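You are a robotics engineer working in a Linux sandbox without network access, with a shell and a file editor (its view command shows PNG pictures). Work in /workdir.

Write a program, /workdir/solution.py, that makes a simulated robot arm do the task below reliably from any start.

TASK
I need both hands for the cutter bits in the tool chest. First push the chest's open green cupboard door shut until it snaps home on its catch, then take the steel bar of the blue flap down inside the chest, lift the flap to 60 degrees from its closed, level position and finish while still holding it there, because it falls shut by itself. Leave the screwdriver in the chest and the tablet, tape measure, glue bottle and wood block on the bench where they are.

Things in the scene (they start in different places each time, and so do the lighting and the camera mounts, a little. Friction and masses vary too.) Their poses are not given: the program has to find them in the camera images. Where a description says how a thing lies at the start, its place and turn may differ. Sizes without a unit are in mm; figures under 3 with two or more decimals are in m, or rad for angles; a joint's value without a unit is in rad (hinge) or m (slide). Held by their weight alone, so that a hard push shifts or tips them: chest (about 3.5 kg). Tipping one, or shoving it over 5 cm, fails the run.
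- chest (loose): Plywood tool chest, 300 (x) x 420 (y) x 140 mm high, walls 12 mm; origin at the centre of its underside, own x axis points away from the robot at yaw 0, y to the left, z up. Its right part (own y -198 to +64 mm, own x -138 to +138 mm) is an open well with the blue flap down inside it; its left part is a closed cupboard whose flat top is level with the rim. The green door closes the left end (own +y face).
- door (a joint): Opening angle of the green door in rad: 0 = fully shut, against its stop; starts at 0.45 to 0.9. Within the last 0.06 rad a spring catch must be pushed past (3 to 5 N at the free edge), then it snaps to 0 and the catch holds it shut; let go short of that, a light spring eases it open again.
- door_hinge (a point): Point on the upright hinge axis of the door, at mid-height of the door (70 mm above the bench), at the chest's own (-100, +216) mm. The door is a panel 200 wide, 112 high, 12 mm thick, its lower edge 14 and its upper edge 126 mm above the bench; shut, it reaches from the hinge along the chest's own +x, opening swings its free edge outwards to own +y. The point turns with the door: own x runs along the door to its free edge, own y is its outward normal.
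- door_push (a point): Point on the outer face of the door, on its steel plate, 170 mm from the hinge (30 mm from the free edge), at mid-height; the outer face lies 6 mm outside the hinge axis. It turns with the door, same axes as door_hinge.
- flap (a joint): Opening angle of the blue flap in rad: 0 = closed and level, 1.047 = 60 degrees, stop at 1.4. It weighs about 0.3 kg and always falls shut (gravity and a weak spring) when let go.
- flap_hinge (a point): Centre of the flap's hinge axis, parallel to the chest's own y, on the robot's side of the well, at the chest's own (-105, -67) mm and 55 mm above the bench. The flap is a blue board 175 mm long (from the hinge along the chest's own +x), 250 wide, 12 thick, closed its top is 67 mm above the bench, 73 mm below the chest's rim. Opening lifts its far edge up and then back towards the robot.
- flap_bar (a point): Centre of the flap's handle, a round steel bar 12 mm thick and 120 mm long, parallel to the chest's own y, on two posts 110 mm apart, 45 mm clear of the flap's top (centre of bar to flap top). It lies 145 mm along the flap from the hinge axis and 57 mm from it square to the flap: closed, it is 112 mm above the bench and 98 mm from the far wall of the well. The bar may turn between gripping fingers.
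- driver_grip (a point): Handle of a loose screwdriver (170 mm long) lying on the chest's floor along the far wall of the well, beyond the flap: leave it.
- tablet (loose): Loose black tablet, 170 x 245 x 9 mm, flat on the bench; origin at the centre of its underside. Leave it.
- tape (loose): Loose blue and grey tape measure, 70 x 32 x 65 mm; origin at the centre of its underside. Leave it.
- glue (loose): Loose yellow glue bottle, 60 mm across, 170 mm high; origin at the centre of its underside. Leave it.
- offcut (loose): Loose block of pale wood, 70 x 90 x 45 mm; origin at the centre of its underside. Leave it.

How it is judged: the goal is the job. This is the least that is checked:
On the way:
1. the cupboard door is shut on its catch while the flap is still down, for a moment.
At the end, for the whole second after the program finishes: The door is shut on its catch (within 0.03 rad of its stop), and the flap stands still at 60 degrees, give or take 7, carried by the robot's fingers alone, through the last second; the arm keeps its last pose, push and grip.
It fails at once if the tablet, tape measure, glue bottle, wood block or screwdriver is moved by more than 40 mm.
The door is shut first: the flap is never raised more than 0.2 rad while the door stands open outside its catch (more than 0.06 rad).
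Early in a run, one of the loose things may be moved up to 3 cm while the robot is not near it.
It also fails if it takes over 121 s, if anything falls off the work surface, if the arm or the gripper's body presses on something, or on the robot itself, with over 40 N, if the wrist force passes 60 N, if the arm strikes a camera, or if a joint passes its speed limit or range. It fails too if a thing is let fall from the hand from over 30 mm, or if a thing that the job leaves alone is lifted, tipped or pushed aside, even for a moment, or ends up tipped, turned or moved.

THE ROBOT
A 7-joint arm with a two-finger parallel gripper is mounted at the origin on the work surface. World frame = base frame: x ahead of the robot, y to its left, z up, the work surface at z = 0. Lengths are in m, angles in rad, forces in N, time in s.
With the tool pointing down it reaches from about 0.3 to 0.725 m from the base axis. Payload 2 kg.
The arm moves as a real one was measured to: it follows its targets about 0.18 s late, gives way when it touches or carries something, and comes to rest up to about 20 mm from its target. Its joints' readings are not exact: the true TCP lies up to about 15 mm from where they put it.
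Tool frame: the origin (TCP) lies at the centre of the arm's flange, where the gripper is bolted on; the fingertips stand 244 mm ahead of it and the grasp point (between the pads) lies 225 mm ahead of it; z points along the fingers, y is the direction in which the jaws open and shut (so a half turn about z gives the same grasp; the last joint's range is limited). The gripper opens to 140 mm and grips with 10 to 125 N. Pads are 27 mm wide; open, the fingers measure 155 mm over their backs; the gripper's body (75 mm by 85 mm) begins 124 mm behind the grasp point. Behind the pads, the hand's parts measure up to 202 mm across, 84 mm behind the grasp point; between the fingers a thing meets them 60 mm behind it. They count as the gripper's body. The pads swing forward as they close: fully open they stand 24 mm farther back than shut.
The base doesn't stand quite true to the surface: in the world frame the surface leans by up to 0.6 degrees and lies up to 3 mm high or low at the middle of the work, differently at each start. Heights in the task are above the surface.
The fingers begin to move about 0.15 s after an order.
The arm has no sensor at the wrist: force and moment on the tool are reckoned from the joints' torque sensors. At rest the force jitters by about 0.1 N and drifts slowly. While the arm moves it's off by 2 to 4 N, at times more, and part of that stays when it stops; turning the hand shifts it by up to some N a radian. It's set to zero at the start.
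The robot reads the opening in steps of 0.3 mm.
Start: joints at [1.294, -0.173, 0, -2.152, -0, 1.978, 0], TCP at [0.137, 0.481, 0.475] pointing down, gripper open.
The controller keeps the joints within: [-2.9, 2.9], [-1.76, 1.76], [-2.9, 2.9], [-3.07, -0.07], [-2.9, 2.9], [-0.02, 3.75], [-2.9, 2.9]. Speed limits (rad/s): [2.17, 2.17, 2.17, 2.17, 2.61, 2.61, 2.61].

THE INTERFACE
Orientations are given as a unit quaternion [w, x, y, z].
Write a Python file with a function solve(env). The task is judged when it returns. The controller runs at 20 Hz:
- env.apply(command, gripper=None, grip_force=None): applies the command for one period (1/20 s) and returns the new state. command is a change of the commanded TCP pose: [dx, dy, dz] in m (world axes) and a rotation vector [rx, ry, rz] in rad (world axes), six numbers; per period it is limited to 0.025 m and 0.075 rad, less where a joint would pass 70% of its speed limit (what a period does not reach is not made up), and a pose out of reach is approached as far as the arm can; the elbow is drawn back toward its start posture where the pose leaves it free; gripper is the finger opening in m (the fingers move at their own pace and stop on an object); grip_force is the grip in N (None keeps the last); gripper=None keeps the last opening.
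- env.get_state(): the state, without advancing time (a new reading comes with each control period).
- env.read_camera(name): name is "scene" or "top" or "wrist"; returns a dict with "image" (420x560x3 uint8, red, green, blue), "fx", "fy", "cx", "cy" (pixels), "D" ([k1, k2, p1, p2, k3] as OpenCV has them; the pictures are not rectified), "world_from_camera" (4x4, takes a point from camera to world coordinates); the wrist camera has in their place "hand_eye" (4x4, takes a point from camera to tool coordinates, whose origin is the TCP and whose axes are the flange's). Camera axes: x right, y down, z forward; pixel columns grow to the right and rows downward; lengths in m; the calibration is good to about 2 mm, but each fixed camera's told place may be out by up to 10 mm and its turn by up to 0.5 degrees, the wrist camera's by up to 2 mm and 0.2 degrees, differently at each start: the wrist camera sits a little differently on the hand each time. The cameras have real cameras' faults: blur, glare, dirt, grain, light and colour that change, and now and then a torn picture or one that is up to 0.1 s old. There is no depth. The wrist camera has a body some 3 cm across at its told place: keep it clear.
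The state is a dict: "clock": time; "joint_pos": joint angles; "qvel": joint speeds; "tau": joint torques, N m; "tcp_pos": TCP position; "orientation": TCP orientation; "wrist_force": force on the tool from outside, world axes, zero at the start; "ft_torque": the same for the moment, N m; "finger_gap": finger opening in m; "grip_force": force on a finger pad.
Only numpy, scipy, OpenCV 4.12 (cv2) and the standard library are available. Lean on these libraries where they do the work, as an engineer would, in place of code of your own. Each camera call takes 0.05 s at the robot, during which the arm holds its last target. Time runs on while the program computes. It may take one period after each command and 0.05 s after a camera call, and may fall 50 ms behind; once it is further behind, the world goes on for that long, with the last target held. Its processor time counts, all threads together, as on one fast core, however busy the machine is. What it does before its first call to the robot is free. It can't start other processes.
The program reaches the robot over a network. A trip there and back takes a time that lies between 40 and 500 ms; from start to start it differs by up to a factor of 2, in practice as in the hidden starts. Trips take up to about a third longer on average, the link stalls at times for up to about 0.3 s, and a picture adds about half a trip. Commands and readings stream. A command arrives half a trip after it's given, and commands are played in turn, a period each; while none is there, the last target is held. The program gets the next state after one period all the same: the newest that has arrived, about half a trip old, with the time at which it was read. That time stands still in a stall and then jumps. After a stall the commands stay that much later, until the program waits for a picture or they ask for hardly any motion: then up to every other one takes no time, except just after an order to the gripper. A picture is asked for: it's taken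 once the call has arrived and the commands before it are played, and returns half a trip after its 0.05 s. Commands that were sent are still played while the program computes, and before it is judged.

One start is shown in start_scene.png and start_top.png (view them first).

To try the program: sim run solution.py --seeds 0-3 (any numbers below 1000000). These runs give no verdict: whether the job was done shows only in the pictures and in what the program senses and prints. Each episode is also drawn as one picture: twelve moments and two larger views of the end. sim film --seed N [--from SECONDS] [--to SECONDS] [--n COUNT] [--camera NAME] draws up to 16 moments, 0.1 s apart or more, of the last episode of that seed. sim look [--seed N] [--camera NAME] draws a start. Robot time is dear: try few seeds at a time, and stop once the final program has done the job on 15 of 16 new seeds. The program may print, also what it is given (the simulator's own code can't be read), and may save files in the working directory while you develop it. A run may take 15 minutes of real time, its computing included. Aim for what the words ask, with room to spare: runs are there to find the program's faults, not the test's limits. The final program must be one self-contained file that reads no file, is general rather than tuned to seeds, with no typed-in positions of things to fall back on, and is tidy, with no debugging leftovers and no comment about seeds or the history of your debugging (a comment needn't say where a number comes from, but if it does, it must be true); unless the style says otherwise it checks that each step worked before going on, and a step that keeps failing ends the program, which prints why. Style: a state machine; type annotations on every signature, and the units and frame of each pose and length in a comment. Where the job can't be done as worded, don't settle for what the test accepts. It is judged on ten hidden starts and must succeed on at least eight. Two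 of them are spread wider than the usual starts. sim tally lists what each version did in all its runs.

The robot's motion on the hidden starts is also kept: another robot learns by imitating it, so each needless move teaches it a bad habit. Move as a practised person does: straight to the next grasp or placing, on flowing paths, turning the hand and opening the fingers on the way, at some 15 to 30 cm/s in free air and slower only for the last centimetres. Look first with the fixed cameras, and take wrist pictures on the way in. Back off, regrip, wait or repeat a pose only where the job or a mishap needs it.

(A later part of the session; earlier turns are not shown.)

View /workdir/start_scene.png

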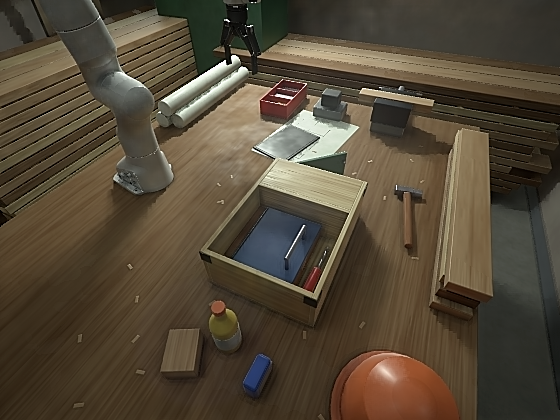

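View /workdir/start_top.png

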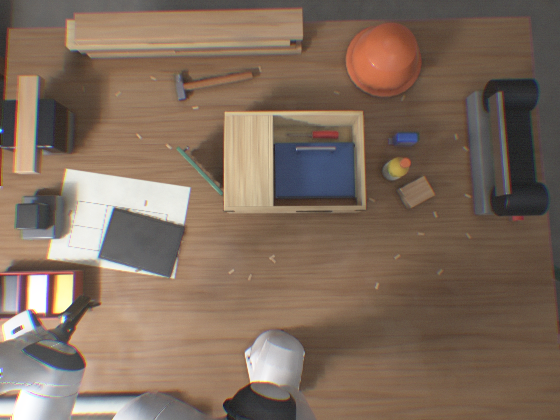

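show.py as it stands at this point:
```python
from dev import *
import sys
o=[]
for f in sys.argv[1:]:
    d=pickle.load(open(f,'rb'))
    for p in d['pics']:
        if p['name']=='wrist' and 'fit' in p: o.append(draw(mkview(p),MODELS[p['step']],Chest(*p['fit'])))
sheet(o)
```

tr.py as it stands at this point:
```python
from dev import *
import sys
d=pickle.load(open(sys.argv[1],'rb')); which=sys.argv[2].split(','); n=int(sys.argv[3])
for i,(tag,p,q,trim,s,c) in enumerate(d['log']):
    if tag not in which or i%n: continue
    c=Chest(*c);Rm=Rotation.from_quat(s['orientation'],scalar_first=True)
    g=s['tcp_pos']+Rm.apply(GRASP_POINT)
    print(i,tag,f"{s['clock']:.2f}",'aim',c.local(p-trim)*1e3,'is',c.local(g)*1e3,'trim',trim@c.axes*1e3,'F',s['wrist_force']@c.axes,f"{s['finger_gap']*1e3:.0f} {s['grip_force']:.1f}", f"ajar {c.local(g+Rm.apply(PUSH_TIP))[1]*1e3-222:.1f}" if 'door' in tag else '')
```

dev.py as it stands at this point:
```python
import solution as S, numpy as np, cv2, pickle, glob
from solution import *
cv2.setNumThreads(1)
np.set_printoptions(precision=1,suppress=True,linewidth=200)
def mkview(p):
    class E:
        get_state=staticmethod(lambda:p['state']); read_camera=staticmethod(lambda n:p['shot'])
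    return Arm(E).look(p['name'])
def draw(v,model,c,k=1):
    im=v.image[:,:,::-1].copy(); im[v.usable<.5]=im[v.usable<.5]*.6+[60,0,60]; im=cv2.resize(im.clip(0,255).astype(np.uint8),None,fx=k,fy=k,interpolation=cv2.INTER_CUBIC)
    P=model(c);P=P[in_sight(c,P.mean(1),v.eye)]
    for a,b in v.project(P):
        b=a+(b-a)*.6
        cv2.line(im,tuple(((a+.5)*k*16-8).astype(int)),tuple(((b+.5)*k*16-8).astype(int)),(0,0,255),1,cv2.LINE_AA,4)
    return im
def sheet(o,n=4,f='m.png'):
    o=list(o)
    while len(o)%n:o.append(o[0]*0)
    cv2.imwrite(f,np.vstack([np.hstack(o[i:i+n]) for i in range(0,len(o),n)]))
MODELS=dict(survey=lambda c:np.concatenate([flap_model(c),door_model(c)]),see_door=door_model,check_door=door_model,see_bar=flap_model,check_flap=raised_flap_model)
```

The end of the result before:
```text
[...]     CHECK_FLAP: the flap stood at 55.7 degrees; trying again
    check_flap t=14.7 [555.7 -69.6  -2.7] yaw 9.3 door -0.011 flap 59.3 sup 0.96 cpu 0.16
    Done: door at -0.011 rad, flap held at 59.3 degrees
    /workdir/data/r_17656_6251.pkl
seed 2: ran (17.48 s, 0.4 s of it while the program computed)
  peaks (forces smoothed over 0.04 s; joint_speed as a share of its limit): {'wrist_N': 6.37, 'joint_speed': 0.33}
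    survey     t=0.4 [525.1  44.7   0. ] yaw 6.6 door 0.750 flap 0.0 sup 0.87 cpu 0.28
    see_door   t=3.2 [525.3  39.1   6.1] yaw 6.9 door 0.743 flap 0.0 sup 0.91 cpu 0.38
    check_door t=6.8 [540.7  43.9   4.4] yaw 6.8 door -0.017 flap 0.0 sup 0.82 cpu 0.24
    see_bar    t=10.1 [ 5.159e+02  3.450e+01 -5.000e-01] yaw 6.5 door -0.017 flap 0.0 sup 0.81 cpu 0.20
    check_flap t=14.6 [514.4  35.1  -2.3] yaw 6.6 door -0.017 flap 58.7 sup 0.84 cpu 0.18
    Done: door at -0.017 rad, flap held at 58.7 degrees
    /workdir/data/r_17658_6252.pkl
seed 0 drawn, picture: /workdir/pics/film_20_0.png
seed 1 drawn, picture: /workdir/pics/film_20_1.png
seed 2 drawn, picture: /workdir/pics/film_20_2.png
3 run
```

```bash
cd /workdir; python3 show.py data/r_17666* data/r_17656* data/r_17658*; for f in data/r_17666* data/r_17656*; do python3 tr.py $f push_door 3; python3 tr.py $f grasp_bar,lift_flap 3; done
```

View /workdir/m.png

```text
63 push_door 4.41 aim [-24.  358.3 242.6] is [-28.7 353.1 258. ] trim [9.1 2.  6.8] F [ 0.4  0.7 -1.9] 0 0.0 ajar 113.8
66 push_door 4.51 aim [-15.2 368.1 208.7] is [-28.7 353.1 258. ] trim [9.1 2.  6.8] F [ 0.5  0.5 -1.8] 0 0.0 ajar 113.8
69 push_door 4.63 aim [ -8.1 376.2 165.7] is [-28.7 353.1 258. ] trim [9.1 2.  6.8] F [ 0.3  0.6 -1.7] 0 0.0 ajar 113.8
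72 push_door 4.85 aim [ -6.6 377.8 118.4] is [-28.5 353.  256.9] trim [9.1 2.  6.8] F [ 0.4 -0.6 -0.8] 0 0.0 ajar 113.8
75 push_door 4.97 aim [ -2.5 369.2  73.4] is [-26.  355.5 247.9] trim [9.2 2.1 6.8] F [-0.5 -1.2  0.5] 0 0.0 ajar 116.2
78 push_door 5.17 aim [ 31.2 326.4  81.4] is [-14.7 365.9 204.2] trim [9.2 2.3 6.8] F [ 0.7 -1.1  0.8] 0 0.0 ajar 126.6
81 push_door 5.31 aim [ 48.8 296.   82.7] is [ -8.3 372.3 157.7] trim [9.2 2.7 6.9] F [ 2.1  0.3 -2.4] 0 0.0 ajar 133.0
84 push_door 5.45 aim [ 55.4 269.2  82.7] is [ -5.5 375.5 109.9] trim [9.  3.1 6.9] F [-0.7  1.6 -1.6] 0 0.0 ajar 136.1
87 push_door 5.61 aim [ 57.  250.   82.7] is [  5.6 367.   68.4] trim [8.9 2.6 7.3] F [-1.9  1.9 -5.4] 0 0.0 ajar 127.5
90 push_door 5.76 aim [ 58.3 238.6  82.7] is [ 36.9 338.7  66.3] trim [ 8.1  1.8 10. ] F [-1.   1.2 -5.5] -0 0.1 ajar 99.1
93 push_door 5.91 aim [ 59.  232.9  82.7] is [ 67.8 304.1  79.9] trim [ 6.1  0.6 11.9] F [ 2.3 -0.4 -2.3] -0 0.1 ajar 64.6
96 push_door 6.04 aim [ 59.2 230.5  82.7] is [ 78.9 277.8  86. ] trim [ 2.5 -0.5 11.9] F [ 1.5 -1.6 -2. ] -0 0.1 ajar 38.3
99 push_door 6.21 aim [ 60.6 228.2  82.9] is [ 76.8 256.7  86.2] trim [-1.2 -1.2 11.4] F [ 2.  -1.  -1.9] 0 0.1 ajar 17.2
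102 push_door 6.31 aim [ 60.6 225.2  82.9] is [ 73.3 248.9  86.3] trim [-1.2 -1.2 11.4] F [ 0.1  0.6 -1.2] 0 0.1 ajar 9.4
105 push_door 6.52 aim [ 60.6 222.2  82.9] is [ 68.9 244.3  88.4] trim [-1.2 -1.2 11.4] F [ 2.3  2.6 -2.7] 0 1.3 ajar 5.0
108 push_door 6.65 aim [ 60.6 219.2  82.9] is [ 67.2 243.9  89. ] trim [-1.2 -1.2 11.4] F [ 3.2  3.9 -2.7] 0 1.7 ajar 4.7
111 push_door 6.82 aim [ 60.6 216.2  82.9] is [ 65.7 243.6  89.3] trim [-1.2 -1.2 11.4] F [ 2.4  4.3 -3.7] 0 1.9 ajar 4.4
114 push_door 6.95 aim [ 60.6 213.2  82.9] is [ 65.4 243.2  89.3] trim [-1.2 -1.2 11.4] F [ 2.7  5.2 -2.9] 0 2.3 ajar 4.1
117 push_door 7.11 aim [ 60.6 210.2  82.9] is [ 65.4 241.7  89.3] trim [-1.2 -1.2 11.4] F [ 2.4  5.3 -3. ] 0 2.1 ajar 2.7
120 push_door 7.23 aim [ 65.4 253.4  89.2] is [ 65.4 236.2  88.7] trim [-1.2 -1.2 11.4] F [ 1.3  1.9 -2.1] 0 0.0 ajar -2.9
123 push_door 7.41 aim [ 66.  259.1  90.1] is [ 64.7 233.2  88.5] trim [-1.2 -1.2 11.4] F [ 3.5  4.4 -3.7] 0 2.6 ajar -5.8
177 grasp_bar 11.50 aim [ 36.4 -61.6 202.6] is [ 34.2 -58.1 232.8] trim [-8.2  0.4  4.6] F [-1.6 -0.6 -1.9] 70 0.0 
180 grasp_bar 11.67 aim [ 38.5 -64.8 167.8] is [ 34.2 -58.2 232.7] trim [-8.2  0.4  4.6] F [-1.5 -0.4 -1.6] 70 0.0 
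183 grasp_bar 11.82 aim [ 39.8 -66.6 137.5] is [ 33.9 -58.2 232.4] trim [-8.2  0.4  4.6] F [-0.5  0.1 -0.6] 70 0.0 
186 grasp_bar 11.97 aim [ 40.1 -67.2 116.8] is [ 29.5 -60.  221.8] trim [-7.9  0.4  4.6] F [-0.9 -0.6  1. ] 70 0.0 
189 grasp_bar 12.12 aim [ 40.1 -67.1 107.1] is [ 28.1 -63.5 196.3] trim [-6.9  0.6  4.6] F [ 0.   0.2 -0.7] 70 0.0 
192 grasp_bar 12.26 aim [ 40.  -67.  106.2] is [ 28.5 -66.6 165.4] trim [-5.5  0.8  4.7] F [-1.8  0.3 -1.3] 70 0.0 
195 grasp_bar 12.43 aim [ 40.  -67.  107.9] is [ 28.8 -68.5 132.1] trim [-4.   1.1  4.7] F [ 1.   0.3 -1.9] 70 0.0 
198 grasp_bar 12.57 aim [ 39.5 -67.1 107.9] is [ 28.8 -68.9 115.6] trim [-3.4  1.2  4.7] F [-0.1  0.7 -1.1] 70 0.0 
201 grasp_bar 12.66 aim [ 39.5 -67.1 107.9] is [ 29.3 -68.6 110.7] trim [-3.4  1.2  4.7] F [ 0.4  0.2 -1.3] 70 0.0 
204 grasp_bar 12.81 aim [ 39.5 -67.1 107.9] is [ 29.8 -68.1 109.1] trim [-3.4  1.2  4.7] F [ 0.2  1.7 -0.1] 70 0.0 
207 grasp_bar 13.00 aim [ 39.5 -67.1 107.9] is [ 30.  -67.7 108.9] trim [-3.4  1.2  4.7] F [0.7 0.3 0.1] 70 0.0 
210 grasp_bar 13.16 aim [ 39.5 -67.1 107.9] is [ 30.  -67.4 108.8] trim [-3.4  1.2  4.7] F [0.6 0.5 0. ] 50 0.0 
213 grasp_bar 13.31 aim [ 39.5 -67.1 107.9] is [ 36.8 -67.2 110.9] trim [-3.4  1.2  4.7] F [ 5.3  0.1 -0.4] 12 3.2 
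216 lift_flap 13.48 aim [ 32.7 -67.1 121.3] is [ 37.3 -67.2 111.1] trim [-3.4  1.2  4.7] F [ 0.4  0.1 -0.5] 10 31.3 
219 lift_flap 13.62 aim [ 17.9 -67.2 148. ] is [ 37.4 -67.2 111.1] trim [-3.4  1.2  4.7] F [ 1.3 -0.6 -0.8] 10 31.3 
222 lift_flap 13.78 aim [ -5.  -67.2 173.7] is [ 37.4 -67.2 111. ] trim [-3.4  1.2  4.7] F [ 1.8 -0.6 -0.9] 10 31.3 
225 lift_flap 13.90 aim [-32.1 -67.2 192.6] is [ 37.4 -67.1 111. ] trim [-3.4  1.2  4.7] F [ 1.  -0.6 -1.1] 10 31.3 
228 lift_flap 14.07 aim [-58.  -67.2 203.3] is [ 34.8 -67.1 118.2] trim [-3.4  1.2  4.7] F [ 1.8 -2.2 -6.3] 10 31.0 
231 lift_flap 14.22 aim [-78.2 -67.2 207.9] is [ 23.2 -67.3 139.7] trim [-3.4  1.2  4.7] F [ 0.3 -1.7 -5.3] 10 29.9 
234 lift_flap 14.33 aim [-90.7 -67.2 209.1] is [  8.2 -67.4 159.6] trim [-3.4  1.2  4.7] F [ 1.2 -3.5 -5.8] 10 29.4 
237 lift_flap 14.53 aim [-96.  -67.2 209.7] is [-26.  -67.4 189. ] trim [-3.4  1.2  4.7] F [ 0.9 -2.8 -4.2] 10 29.3 
240 lift_flap 14.62 aim [-96.3 -67.2 209.7] is [-41.7 -67.3 197.8] trim [-3.4  1.2  4.7] F [ 1.1 -3.4 -4.4] 10 29.3 
243 lift_flap 14.82 aim [-95.4 -67.2 209.6] is [-68.1 -67.1 207.8] trim [-3.4  1.2  4.7] F [ 2.2 -3.5 -3.7] 10 29.5 
246 lift_flap 14.93 aim [-95.4 -67.2 209.6] is [-77.3 -67.  210. ] trim [-3.4  1.2  4.7] F [ 2.  -2.7 -3.2] 10 29.5 
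249 lift_flap 15.10 aim [-95.4 -67.2 209.6] is [-85.1 -66.9 211.5] trim [-3.4  1.2  4.7] F [ 2.1 -2.4 -1.1] 10 29.5 
252 lift_flap 15.26 aim [-95.4 -67.2 209.6] is [-86.4 -66.9 211.8] trim [-3.4  1.2  4.7] F [ 2.5 -3.1 -0.7] 10 29.5 
45 push_door 3.24 aim [-23.5 377.7 258.5] is [-25.9 377.9 265.3] trim [ 4.5 -5.3  6.3] F [1.3 2.6 0.3] 0 0.0 ajar 138.9
48 push_door 3.40 aim [-14.  377.7 228.6] is [-25.9 377.9 265.3] trim [ 4.5 -5.3  6.3] F [0.9 2.6 0.6] 0 0.0 ajar 138.8
51 push_door 3.54 aim [ -4.4 377.6 188.5] is [-25.9 377.8 265.2] trim [ 4.5 -5.3  6.3] F [1.3 2.9 0.4] 0 0.0 ajar 138.7
54 push_door 3.69 aim [  0.7 377.6 142.9] is [-25.2 376.4 259.9] trim [ 4.5 -5.3  6.3] F [0.4 1.4 0.3] 0 0.0 ajar 137.3
57 push_door 3.85 aim [ -0.2 376.4  96.6] is [-15.8 375.6 238.7] trim [ 4.6 -5.1  6.3] F [2.  1.5 2. ] 0 0.0 ajar 136.4
60 push_door 3.99 aim [ 20.6 351.2  69. ] is [ -4.7 375.3 204.3] trim [ 4.3 -4.7  6.2] F [0.9 1.9 0.6] 0 0.0 ajar 136.0
63 push_door 4.15 aim [ 49.1 312.7  85.5] is [  3.4 374.2 154. ] trim [ 3.7 -4.4  6.1] F [1.9 2.3 0.8] 0 0.0 ajar 134.8
66 push_door 4.28 aim [ 61.3 284.   85.5] is [  4.9 372.6 112.5] trim [ 2.9 -3.8  6.1] F [ 1.9  3.  -0. ] 0 0.0 ajar 133.1
69 push_door 4.44 aim [ 64.6 260.6  85.5] is [ 14.3 355.1  73.4] trim [ 2.6 -3.6  6.1] F [ 0.7  4.1 -3. ] 0 0.0 ajar 115.6
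72 push_door 4.58 aim [ 66.4 245.   85.5] is [ 36.7 319.7  75.2] trim [ 3.1 -3.2  8.1] F [ 0.4  2.1 -0.6] -0 0.2 ajar 80.3
75 push_door 4.74 aim [ 67.5 236.2  85.5] is [ 58.3 280.8  85.1] trim [ 3.6 -2.9  9.1] F [3.1 1.5 1. ] -0 0.1 ajar 41.5
78 push_door 4.88 aim [ 67.9 232.   85.5] is [ 63.6 258.7  86.3] trim [ 3.7 -2.9  9. ] F [2.  1.  0.5] -0 0.1 ajar 19.3
81 push_door 5.03 aim [ 68.2 229.9  85.5] is [ 65.6 246.3  86.4] trim [ 3.8 -2.9  8.9] F [-0.7  5.6  0.4] -0 2.0 ajar 6.9
84 push_door 5.19 aim [ 68.3 227.   85.5] is [ 66.  243.4  86.4] trim [ 3.8 -2.8  8.8] F [0.6 4.2 0.8] -0 0.5 ajar 4.0
87 push_door 5.35 aim [ 66.8 246.7  86.2] is [ 67.2 238.9  86.8] trim [ 3.8 -2.8  8.8] F [-0.6  5.4 -0.4] -0 1.7 ajar -0.4
90 push_door 5.47 aim [ 65.9 258.3  86.6] is [ 67.1 238.9  86.7] trim [ 3.8 -2.8  8.8] F [-0.5  5.   0.8] -0 1.6 ajar -0.4
93 push_door 5.62 aim [ 66.2 254.3  86.5] is [ 67.2 238.8  86.8] trim [ 3.8 -2.8  8.8] F [-1.3  6.   0.8] -0 2.1 ajar -0.5
144 grasp_bar 9.22 aim [ 40.8 -65.2 201.6] is [ 42.4 -64.5 222.6] trim [ 8.5 -2.8  3.4] F [1.5 0.6 0.6] 70 0.0 
147 grasp_bar 9.38 aim [ 40.3 -66.4 165.4] is [ 42.4 -64.7 222.7] trim [ 8.5 -2.8  3.4] F [1.2 1.1 0.4] 70 0.0 
150 grasp_bar 9.53 aim [ 40.  -67.  133.9] is [ 42.3 -64.7 221.9] trim [ 8.5 -2.8  3.4] F [1.1 2.4 0.9] 70 0.0 
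153 grasp_bar 9.68 aim [ 40.  -67.1 113.6] is [ 43.7 -66.  210.6] trim [ 8.3 -2.7  3.4] F [2.2 2.2 1. ] 70 0.0 
156 grasp_bar 9.82 aim [ 40.  -67.  105.8] is [ 45.8 -68.6 178.2] trim [ 7.8 -2.5  3.4] F [2.7 1.1 0. ] 70 0.0 
159 grasp_bar 9.97 aim [ 40.  -67.  106.7] is [ 45.3 -69.9 141.8] trim [ 6.9 -2.   3.4] F [ 1.4  1.6 -2.1] 70 0.0 
162 grasp_bar 10.12 aim [ 40.2 -67.2 107.8] is [ 44.1 -70.3 114.6] trim [ 6.2 -1.6  3.4] F [ 1.5  2.4 -1.2] 70 0.0 
165 grasp_bar 10.26 aim [ 40.2 -67.2 107.8] is [ 43.5 -69.7 104.6] trim [ 6.2 -1.6  3.4] F [ 1.4  1.2 -0.9] 70 0.0 
168 grasp_bar 10.40 aim [ 40.2 -67.2 107.8] is [ 43.7 -69.1 104.1] trim [ 6.2 -1.6  3.4] F [1.7 0.9 0.3] 70 0.0 
171 grasp_bar 10.53 aim [ 40.2 -67.2 107.8] is [ 44.2 -68.6 104.8] trim [ 6.2 -1.6  3.4] F [1.8 2.7 0.2] 70 0.0 
174 grasp_bar 10.72 aim [ 40.2 -67.2 107.8] is [ 44.7 -67.9 105.4] trim [ 6.2 -1.6  3.4] F [ 2.3  0.8 -0.4] 31 0.0 
177 lift_flap 10.88 aim [ 36.2 -67.4 113.1] is [ 35.6 -67.7 106.5] trim [ 6.2 -1.6  3.4] F [ 0.2  1.3 -2.6] 10 30.2 
180 lift_flap 11.01 aim [ 19.6 -68.1 135.1] is [ 35.8 -67.7 105.9] trim [ 6.2 -1.6  3.4] F [-2.1  1.1  0.8] 10 30.7 
183 lift_flap 11.18 aim [  0.2 -68.  161.8] is [ 35.8 -67.7 105.9] trim [ 6.2 -1.6  3.4] F [-2.1  1.1  1. ] 10 30.7 
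186 lift_flap 11.32 aim [-25.9 -68.  182.7] is [ 35.5 -67.8 106.8] trim [ 6.2 -1.6  3.4] F [ 1.3  1.5 -4.3] 10 30.3 
189 lift_flap 11.48 aim [-52.4 -68.  195.7] is [ 30.4 -67.8 118.7] trim [ 6.2 -1.6  3.4] F [ 1.   2.2 -6.7] 10 30.0 
192 lift_flap 11.62 aim [-74.5 -68.  201.9] is [ 17.4 -67.7 141.1] trim [ 6.2 -1.6  3.4] F [ 2.1  1.6 -7.3] 10 29.3 
195 lift_flap 11.78 aim [-89.4 -68.  203.6] is [ -5.1 -67.5 167.3] trim [ 6.2 -1.6  3.4] F [ 0.3  1.6 -6.9] 10 29.1 
198 lift_flap 11.92 aim [-96.7 -68.  204.5] is [-28.1 -67.2 185.3] trim [ 6.2 -1.6  3.4] F [ 2.9  2.7 -5.1] 10 29.2 
201 lift_flap 12.07 aim [-98.3 -68.  204.7] is [-48.8 -66.8 196.6] trim [ 6.2 -1.6  3.4] F [ 4.   1.3 -2. ] 10 29.4 
204 lift_flap 12.23 aim [-97.3 -68.  204.5] is [-65.8 -66.5 203.2] trim [ 6.2 -1.6  3.4] F [ 4.   2.9 -1.1] 10 29.2 
207 lift_flap 12.38 aim [-97.2 -68.  204.5] is [-74.1 -66.3 205.7] trim [ 6.2 -1.6  3.4] F [ 3.8  1.6 -2. ] 10 29.2 
210 lift_flap 12.47 aim [-97.2 -68.  204.5] is [-76.7 -66.3 206.4] trim [ 6.2 -1.6  3.4] F [ 4.   1.7 -0.2] 10 29.1 
213 lift_flap 12.62 aim [-97.2 -68.  204.5] is [-77.5 -66.2 206.5] trim [ 6.2 -1.6  3.4] F [5.1 1.5 0.4] 10 29.2
```

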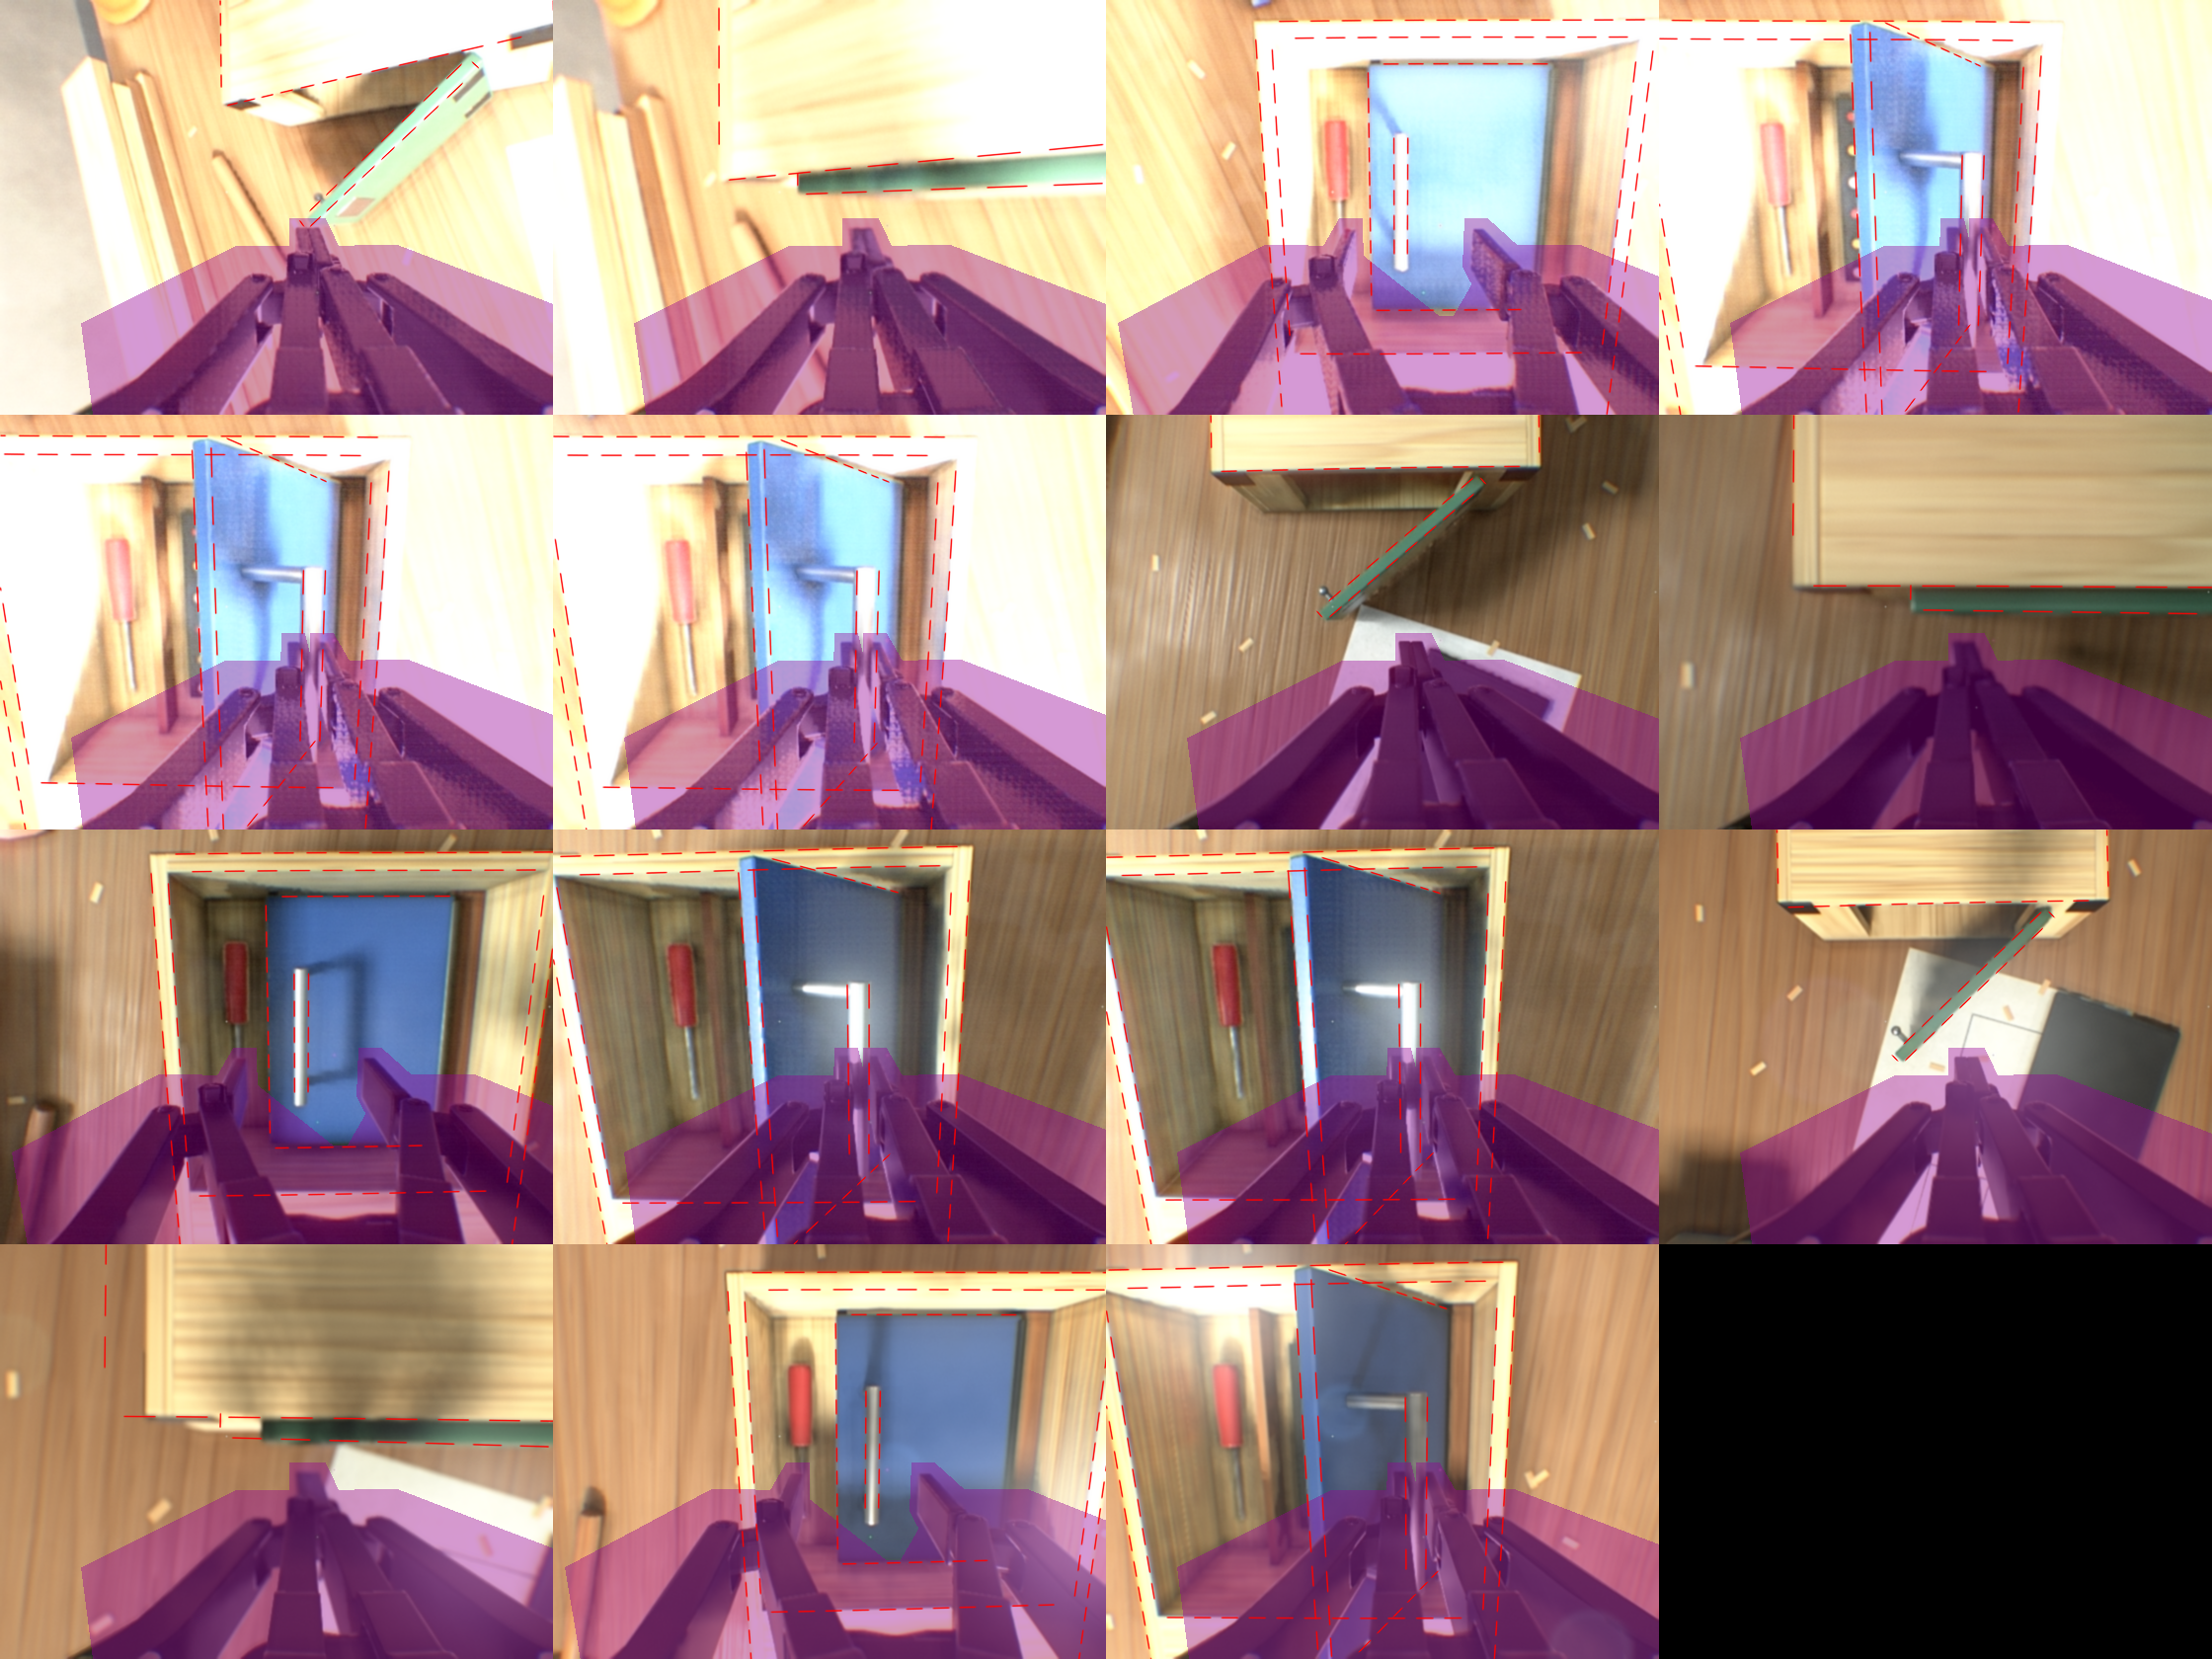

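```bash
cd /workdir; cat > truth.py <<'E'
from dev import *
import sys
def scene_model(c):
    return np.concatenate([rim_model(c),c.flap_point(chop(rectangle(FLAP_OUTLINE,0.0)[:3])),c.flap_point(FLAP_EDGES[:7])])
o=[]
for f in sys.argv[1:]:
    d=pickle.load(open(f,'rb')); P=d['pics']
    last=Chest(*[p for p in P if 'fit' in p][-1]['fit']); first=Chest(*P[0]['fit'])
    v=mkview(P[-2]); c=search(v,rim_model,variants(last._replace(z=0),z=(-.01,0,.01)),.04,.003,1.3)[0]; c,_=refine(v,rim_model,c,Chest(.01,.01,.005,.03),(3,2))
    c=search(v,scene_model,[c._replace(flap=a) for a in np.radians(np.arange(40,80,.5))],0,.001,1.)[0]
    c,s=refine(v,scene_model,c,Chest(.01,.01,.005,.03,flap=.05),(2,2))
    vt=mkview(P[-1]); t=search(vt,rim_model,[first],.05,.002,1.3)[0]; t,_=refine(vt,rim_model,t,Chest(.01,.01,0,.03),(3,2)); t0,_=refine(mkview(P[0]),rim_model,first,Chest(.01,.01,0,.03),(3,2))
    print(f,'wrist %.1f scene %.1f'%(np.degrees(last.flap),np.degrees(c.flap)),'chest moved (top cam) mm',(np.array(t[:2])-t0[:2])*1e3,'%.1f deg'%np.degrees(t.yaw-t0.yaw))
    u=(v.project(c.flap_point(BAR))).astype(int); x,y=max(u[0]-80,0),max(u[1]-60,0)
    o.append(draw(v,scene_model,c,3)[3*y:3*y+480,3*x:3*x+540])
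sheet(o,4,'m2.png')
E
python3 truth.py data/r_17666* data/r_17656* data/r_17658*;  python3 tr.py data/r_17656* push_door 1 | tail -22;  python3 tr.py data/r_17658* push_door 1 | tail -30
```

View /workdir/m2.png

```text
data/r_17666_6249.pkl wrist 61.1 scene 59.5 chest moved (top cam) mm [ 0.4 -0.4] 0.0 deg
data/r_17656_6251.pkl wrist 59.3 scene 60.7 chest moved (top cam) mm [-0.4 -0.2] -0.2 deg
data/r_17658_6252.pkl wrist 58.7 scene 59.1 chest moved (top cam) mm [0.5 0.3] -0.1 deg
72 push_door 4.58 aim [ 66.4 245.   85.5] is [ 36.7 319.7  75.2] trim [ 3.1 -3.2  8.1] F [ 0.4  2.1 -0.6] -0 0.2 ajar 80.3
73 push_door 4.63 aim [ 66.8 241.4  85.5] is [ 45.1 306.5  79.1] trim [ 3.3 -3.1  8.6] F [2.3 1.8 0.5] -0 0.1 ajar 67.1
74 push_door 4.68 aim [ 67.2 238.5  85.5] is [ 52.3 294.   82.5] trim [ 3.5 -3.   8.9] F [ 1.3  1.  -0.3] -0 0.1 ajar 54.6
75 push_door 4.74 aim [ 67.5 236.2  85.5] is [ 58.3 280.8  85.1] trim [ 3.6 -2.9  9.1] F [3.1 1.5 1. ] -0 0.1 ajar 41.5
76 push_door 4.79 aim [ 67.7 234.4  85.5] is [ 61.2 271.2  86.1] trim [ 3.7 -2.9  9.1] F [3.5 1.2 0.7] -0 0.1 ajar 31.8
77 push_door 4.83 aim [ 67.8 233.   85.5] is [ 62.4 265.6  86.3] trim [ 3.7 -2.9  9.1] F [1.4 1.7 1.1] -0 0.1 ajar 26.3
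78 push_door 4.88 aim [ 67.9 232.   85.5] is [ 63.6 258.7  86.3] trim [ 3.7 -2.9  9. ] F [2.  1.  0.5] -0 0.1 ajar 19.3
79 push_door 4.93 aim [ 68.  231.2  85.5] is [ 64.6 252.4  86.4] trim [ 3.8 -2.9  9. ] F [ 1.1  1.6 -0.4] -0 0.1 ajar 13.1
80 push_door 4.98 aim [ 68.1 230.6  85.5] is [ 65.3 248.3  86.4] trim [ 3.8 -2.9  9. ] F [-0.9  5.2 -0.3] -0 2.9 ajar 8.9
81 push_door 5.03 aim [ 68.2 229.9  85.5] is [ 65.6 246.3  86.4] trim [ 3.8 -2.9  8.9] F [-0.7  5.6  0.4] -0 2.0 ajar 6.9
82 push_door 5.08 aim [ 68.3 229.   85.5] is [ 65.7 245.5  86.4] trim [ 3.8 -2.8  8.9] F [-1.7  5.2 -0.5] -0 1.6 ajar 6.1
83 push_door 5.12 aim [ 68.3 228.   85.5] is [ 65.8 244.8  86.4] trim [ 3.8 -2.8  8.8] F [-0.8  5.6  1. ] -0 1.3 ajar 5.4
84 push_door 5.19 aim [ 68.3 227.   85.5] is [ 66.  243.4  86.4] trim [ 3.8 -2.8  8.8] F [0.6 4.2 0.8] -0 0.5 ajar 4.0
85 push_door 5.23 aim [ 68.3 226.   85.5] is [ 66.3 241.8  86.4] trim [ 3.8 -2.8  8.8] F [1.7 4.8 0.4] -0 0.0 ajar 2.5
86 push_door 5.28 aim [ 67.5 236.9  85.9] is [ 67.  239.3  86.7] trim [ 3.8 -2.8  8.8] F [ 1.4  2.8 -0.2] -0 1.1 ajar -0.0
87 push_door 5.35 aim [ 66.8 246.7  86.2] is [ 67.2 238.9  86.8] trim [ 3.8 -2.8  8.8] F [-0.6  5.4 -0.4] -0 1.7 ajar -0.4
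88 push_door 5.39 aim [ 66.3 253.6  86.4] is [ 67.1 239.   86.8] trim [ 3.8 -2.8  8.8] F [-0.   5.   0.3] -0 1.4 ajar -0.3
89 push_door 5.44 aim [ 66.  257.4  86.6] is [ 67.1 238.9  86.7] trim [ 3.8 -2.8  8.8] F [-0.5  5.1  1.2] -0 1.8 ajar -0.4
90 push_door 5.47 aim [ 65.9 258.3  86.6] is [ 67.1 238.9  86.7] trim [ 3.8 -2.8  8.8] F [-0.5  5.   0.8] -0 1.6 ajar -0.4
91 push_door 5.53 aim [ 66.  257.2  86.5] is [ 67.2 238.8  86.8] trim [ 3.8 -2.8  8.8] F [-0.4  5.7  1. ] -0 1.9 ajar -0.5
92 push_door 5.59 aim [ 66.2 255.3  86.5] is [ 67.2 238.7  86.8] trim [ 3.8 -2.8  8.8] F [-1.   6.2  0.9] -0 2.1 ajar -0.5
93 push_door 5.62 aim [ 66.2 254.3  86.5] is [ 67.2 238.8  86.8] trim [ 3.8 -2.8  8.8] F [-1.3  6.   0.8] -0 2.1 ajar -0.5
63 push_door 4.52 aim [ 63.  273.7  85.5] is [ -5.2 383.4 133.1] trim [ 4.2 -4.7  5.8] F [0.2 0.9 1.1] 0 0.0 ajar 144.0
64 push_door 4.62 aim [ 63.6 266.1  85.5] is [ -4.1 381.1 103.2] trim [ 4.1 -4.8  5.8] F [ 0.1  1.2 -0.3] 0 0.0 ajar 141.7
65 push_door 4.66 aim [ 64.3 259.5  85.5] is [ -2.4 378.6  92. ] trim [ 4.  -4.8  5.8] F [-1.8  2.1 -1.8] 0 0.0 ajar 139.2
66 push_door 4.66 aim [ 65.1 253.7  85.5] is [ -2.4 378.6  92. ] trim [ 3.9 -5.   5.8] F [-1.8  2.1 -1.8] 0 0.0 ajar 139.2
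67 push_door 4.71 aim [ 65.7 248.8  85.5] is [  1.4 373.1  80.7] trim [ 3.9 -5.1  5.9] F [-1.   2.3 -2.6] 0 0.0 ajar 133.7
68 push_door 4.73 aim [ 66.3 244.7  85.5] is [  4.3 369.1  76.5] trim [ 3.9 -5.2  6.2] F [-1.5  2.4 -2.6] 0 0.0 ajar 129.7
69 push_door 4.73 aim [ 66.8 241.2  85.5] is [  4.3 369.1  76.5] trim [ 3.9 -5.2  6.6] F [-1.5  2.4 -2.6] 0 0.0 ajar 129.7
70 push_door 4.88 aim [ 67.1 238.4  85.5] is [ 28.3 335.7  72.2] trim [ 3.9 -5.3  7.1] F [ 0.6 -0.1 -1.3] -0 0.2 ajar 96.3
71 push_door 4.93 aim [ 67.4 236.1  85.5] is [ 39.8 320.3  75.5] trim [ 4.  -5.2  7.7] F [-0.2  0.4 -0.8] -0 0.1 ajar 80.9
72 push_door 4.98 aim [ 67.6 234.4  85.5] is [ 48.4 307.4  78.4] trim [ 4.1 -5.2  8.2] F [ 2.  -0.3 -0.4] -0 0.1 ajar 68.0
73 push_door 5.03 aim [ 67.8 233.1  85.5] is [ 55.5 295.5  81. ] trim [ 4.2 -5.1  8.6] F [ 0.5 -1.5 -1. ] -0 0.1 ajar 56.2
74 push_door 5.12 aim [ 67.9 232.1  85.5] is [ 64.4 279.5  84.5] trim [ 4.1 -5.1  8.8] F [ 0.2 -1.4 -0.7] -0 0.1 ajar 40.2
75 push_door 5.17 aim [ 68.  231.3  85.5] is [ 67.7 273.   85.9] trim [ 3.9 -5.2  8.9] F [ 1.4 -1.4 -0.3] -0 0.1 ajar 33.7
76 push_door 5.21 aim [ 68.1 230.6  85.5] is [ 69.4 269.3  86.5] trim [ 3.6 -5.3  8.8] F [-0.6 -0.9  0.6] -0 0.1 ajar 30.0
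77 push_door 5.26 aim [ 68.2 229.9  85.5] is [ 70.4 265.9  86.7] trim [ 3.2 -5.4  8.8] F [ 0.7 -0.8 -0.5] -0 0.1 ajar 26.6
78 push_door 5.31 aim [ 68.3 229.   85.5] is [ 70.7 262.8  86.5] trim [ 2.9 -5.5  8.7] F [0.5 0.5 0. ] 0 0.1 ajar 23.5
79 push_door 5.33 aim [ 68.7 228.1  85.5] is [ 70.8 261.3  86.4] trim [ 2.5 -5.6  8.7] F [-0.1  0.3  0.2] 0 0.1 ajar 22.0
80 push_door 5.38 aim [ 68.7 227.1  85.5] is [ 71. 258.  86.] trim [ 2.5 -5.6  8.7] F [-0.5  0.6 -1.1] 0 0.1 ajar 18.7
81 push_door 5.43 aim [ 68.7 226.1  85.5] is [ 71.2 254.3  85.8] trim [ 2.5 -5.6  8.7] F [-0.2  0.8  0.2] 0 0.1 ajar 15.0
82 push_door 5.50 aim [ 68.7 225.1  85.5] is [ 71.7 249.1  85.7] trim [ 2.5 -5.6  8.7] F [-0.1  0.2  0. ] 0 0.1 ajar 9.8
83 push_door 5.55 aim [ 68.7 224.1  85.5] is [ 72.  245.3  85.9] trim [ 2.5 -5.6  8.7] F [ 0.1 -0.4  0.1] 0 0.1 ajar 5.9
84 push_door 5.61 aim [ 68.7 223.1  85.5] is [ 72.4 242.2  85.9] trim [ 2.5 -5.6  8.7] F [-0.9  4.  -2.6] -0 2.4 ajar 2.9
85 push_door 5.66 aim [ 70.1 235.3  85.7] is [ 72.3 241.2  85.8] trim [ 2.5 -5.6  8.7] F [-0.4  3.3 -1.1] -0 2.0 ajar 2.0
86 push_door 5.71 aim [ 71.4 246.3  85.8] is [ 72.2 241.   85.9] trim [ 2.5 -5.6  8.7] F [ 0.2  2.7 -1.7] -0 1.8 ajar 1.7
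87 push_door 5.76 aim [ 72.4 254.   85.9] is [ 72.2 240.9  85.9] trim [ 2.5 -5.6  8.7] F [ 0.1  2.9 -1.1] -0 1.8 ajar 1.6
88 push_door 5.81 aim [ 72.9 258.2  86. ] is [ 72.2 240.8  85.9] trim [ 2.5 -5.6  8.7] F [-0.1  3.4 -0.5] -0 1.9 ajar 1.6
89 push_door 5.86 aim [ 73.  259.3  86. ] is [ 72.1 240.8  85.9] trim [ 2.5 -5.6  8.7] F [ 0.1  3.3 -0.9] -0 1.9 ajar 1.5
90 push_door 5.91 aim [ 72.8 258.   86. ] is [ 72.1 240.7  85.9] trim [ 2.5 -5.6  8.7] F [-0.2  4.2 -0.6] -0 2.0 ajar 1.5
91 push_door 5.96 aim [ 72.6 255.9  85.9] is [ 72.1 240.5  85.9] trim [ 2.5 -5.6  8.7] F [ 0.   4.3 -0.8] 0 1.9 ajar 1.3
92 push_door 6.00 aim [ 72.5 254.7  85.9] is [ 72.1 240.1  85.9] trim [ 2.5 -5.6  8.7] F [ 0.2  4.1 -1.1] 0 1.7 ajar 0.9
```

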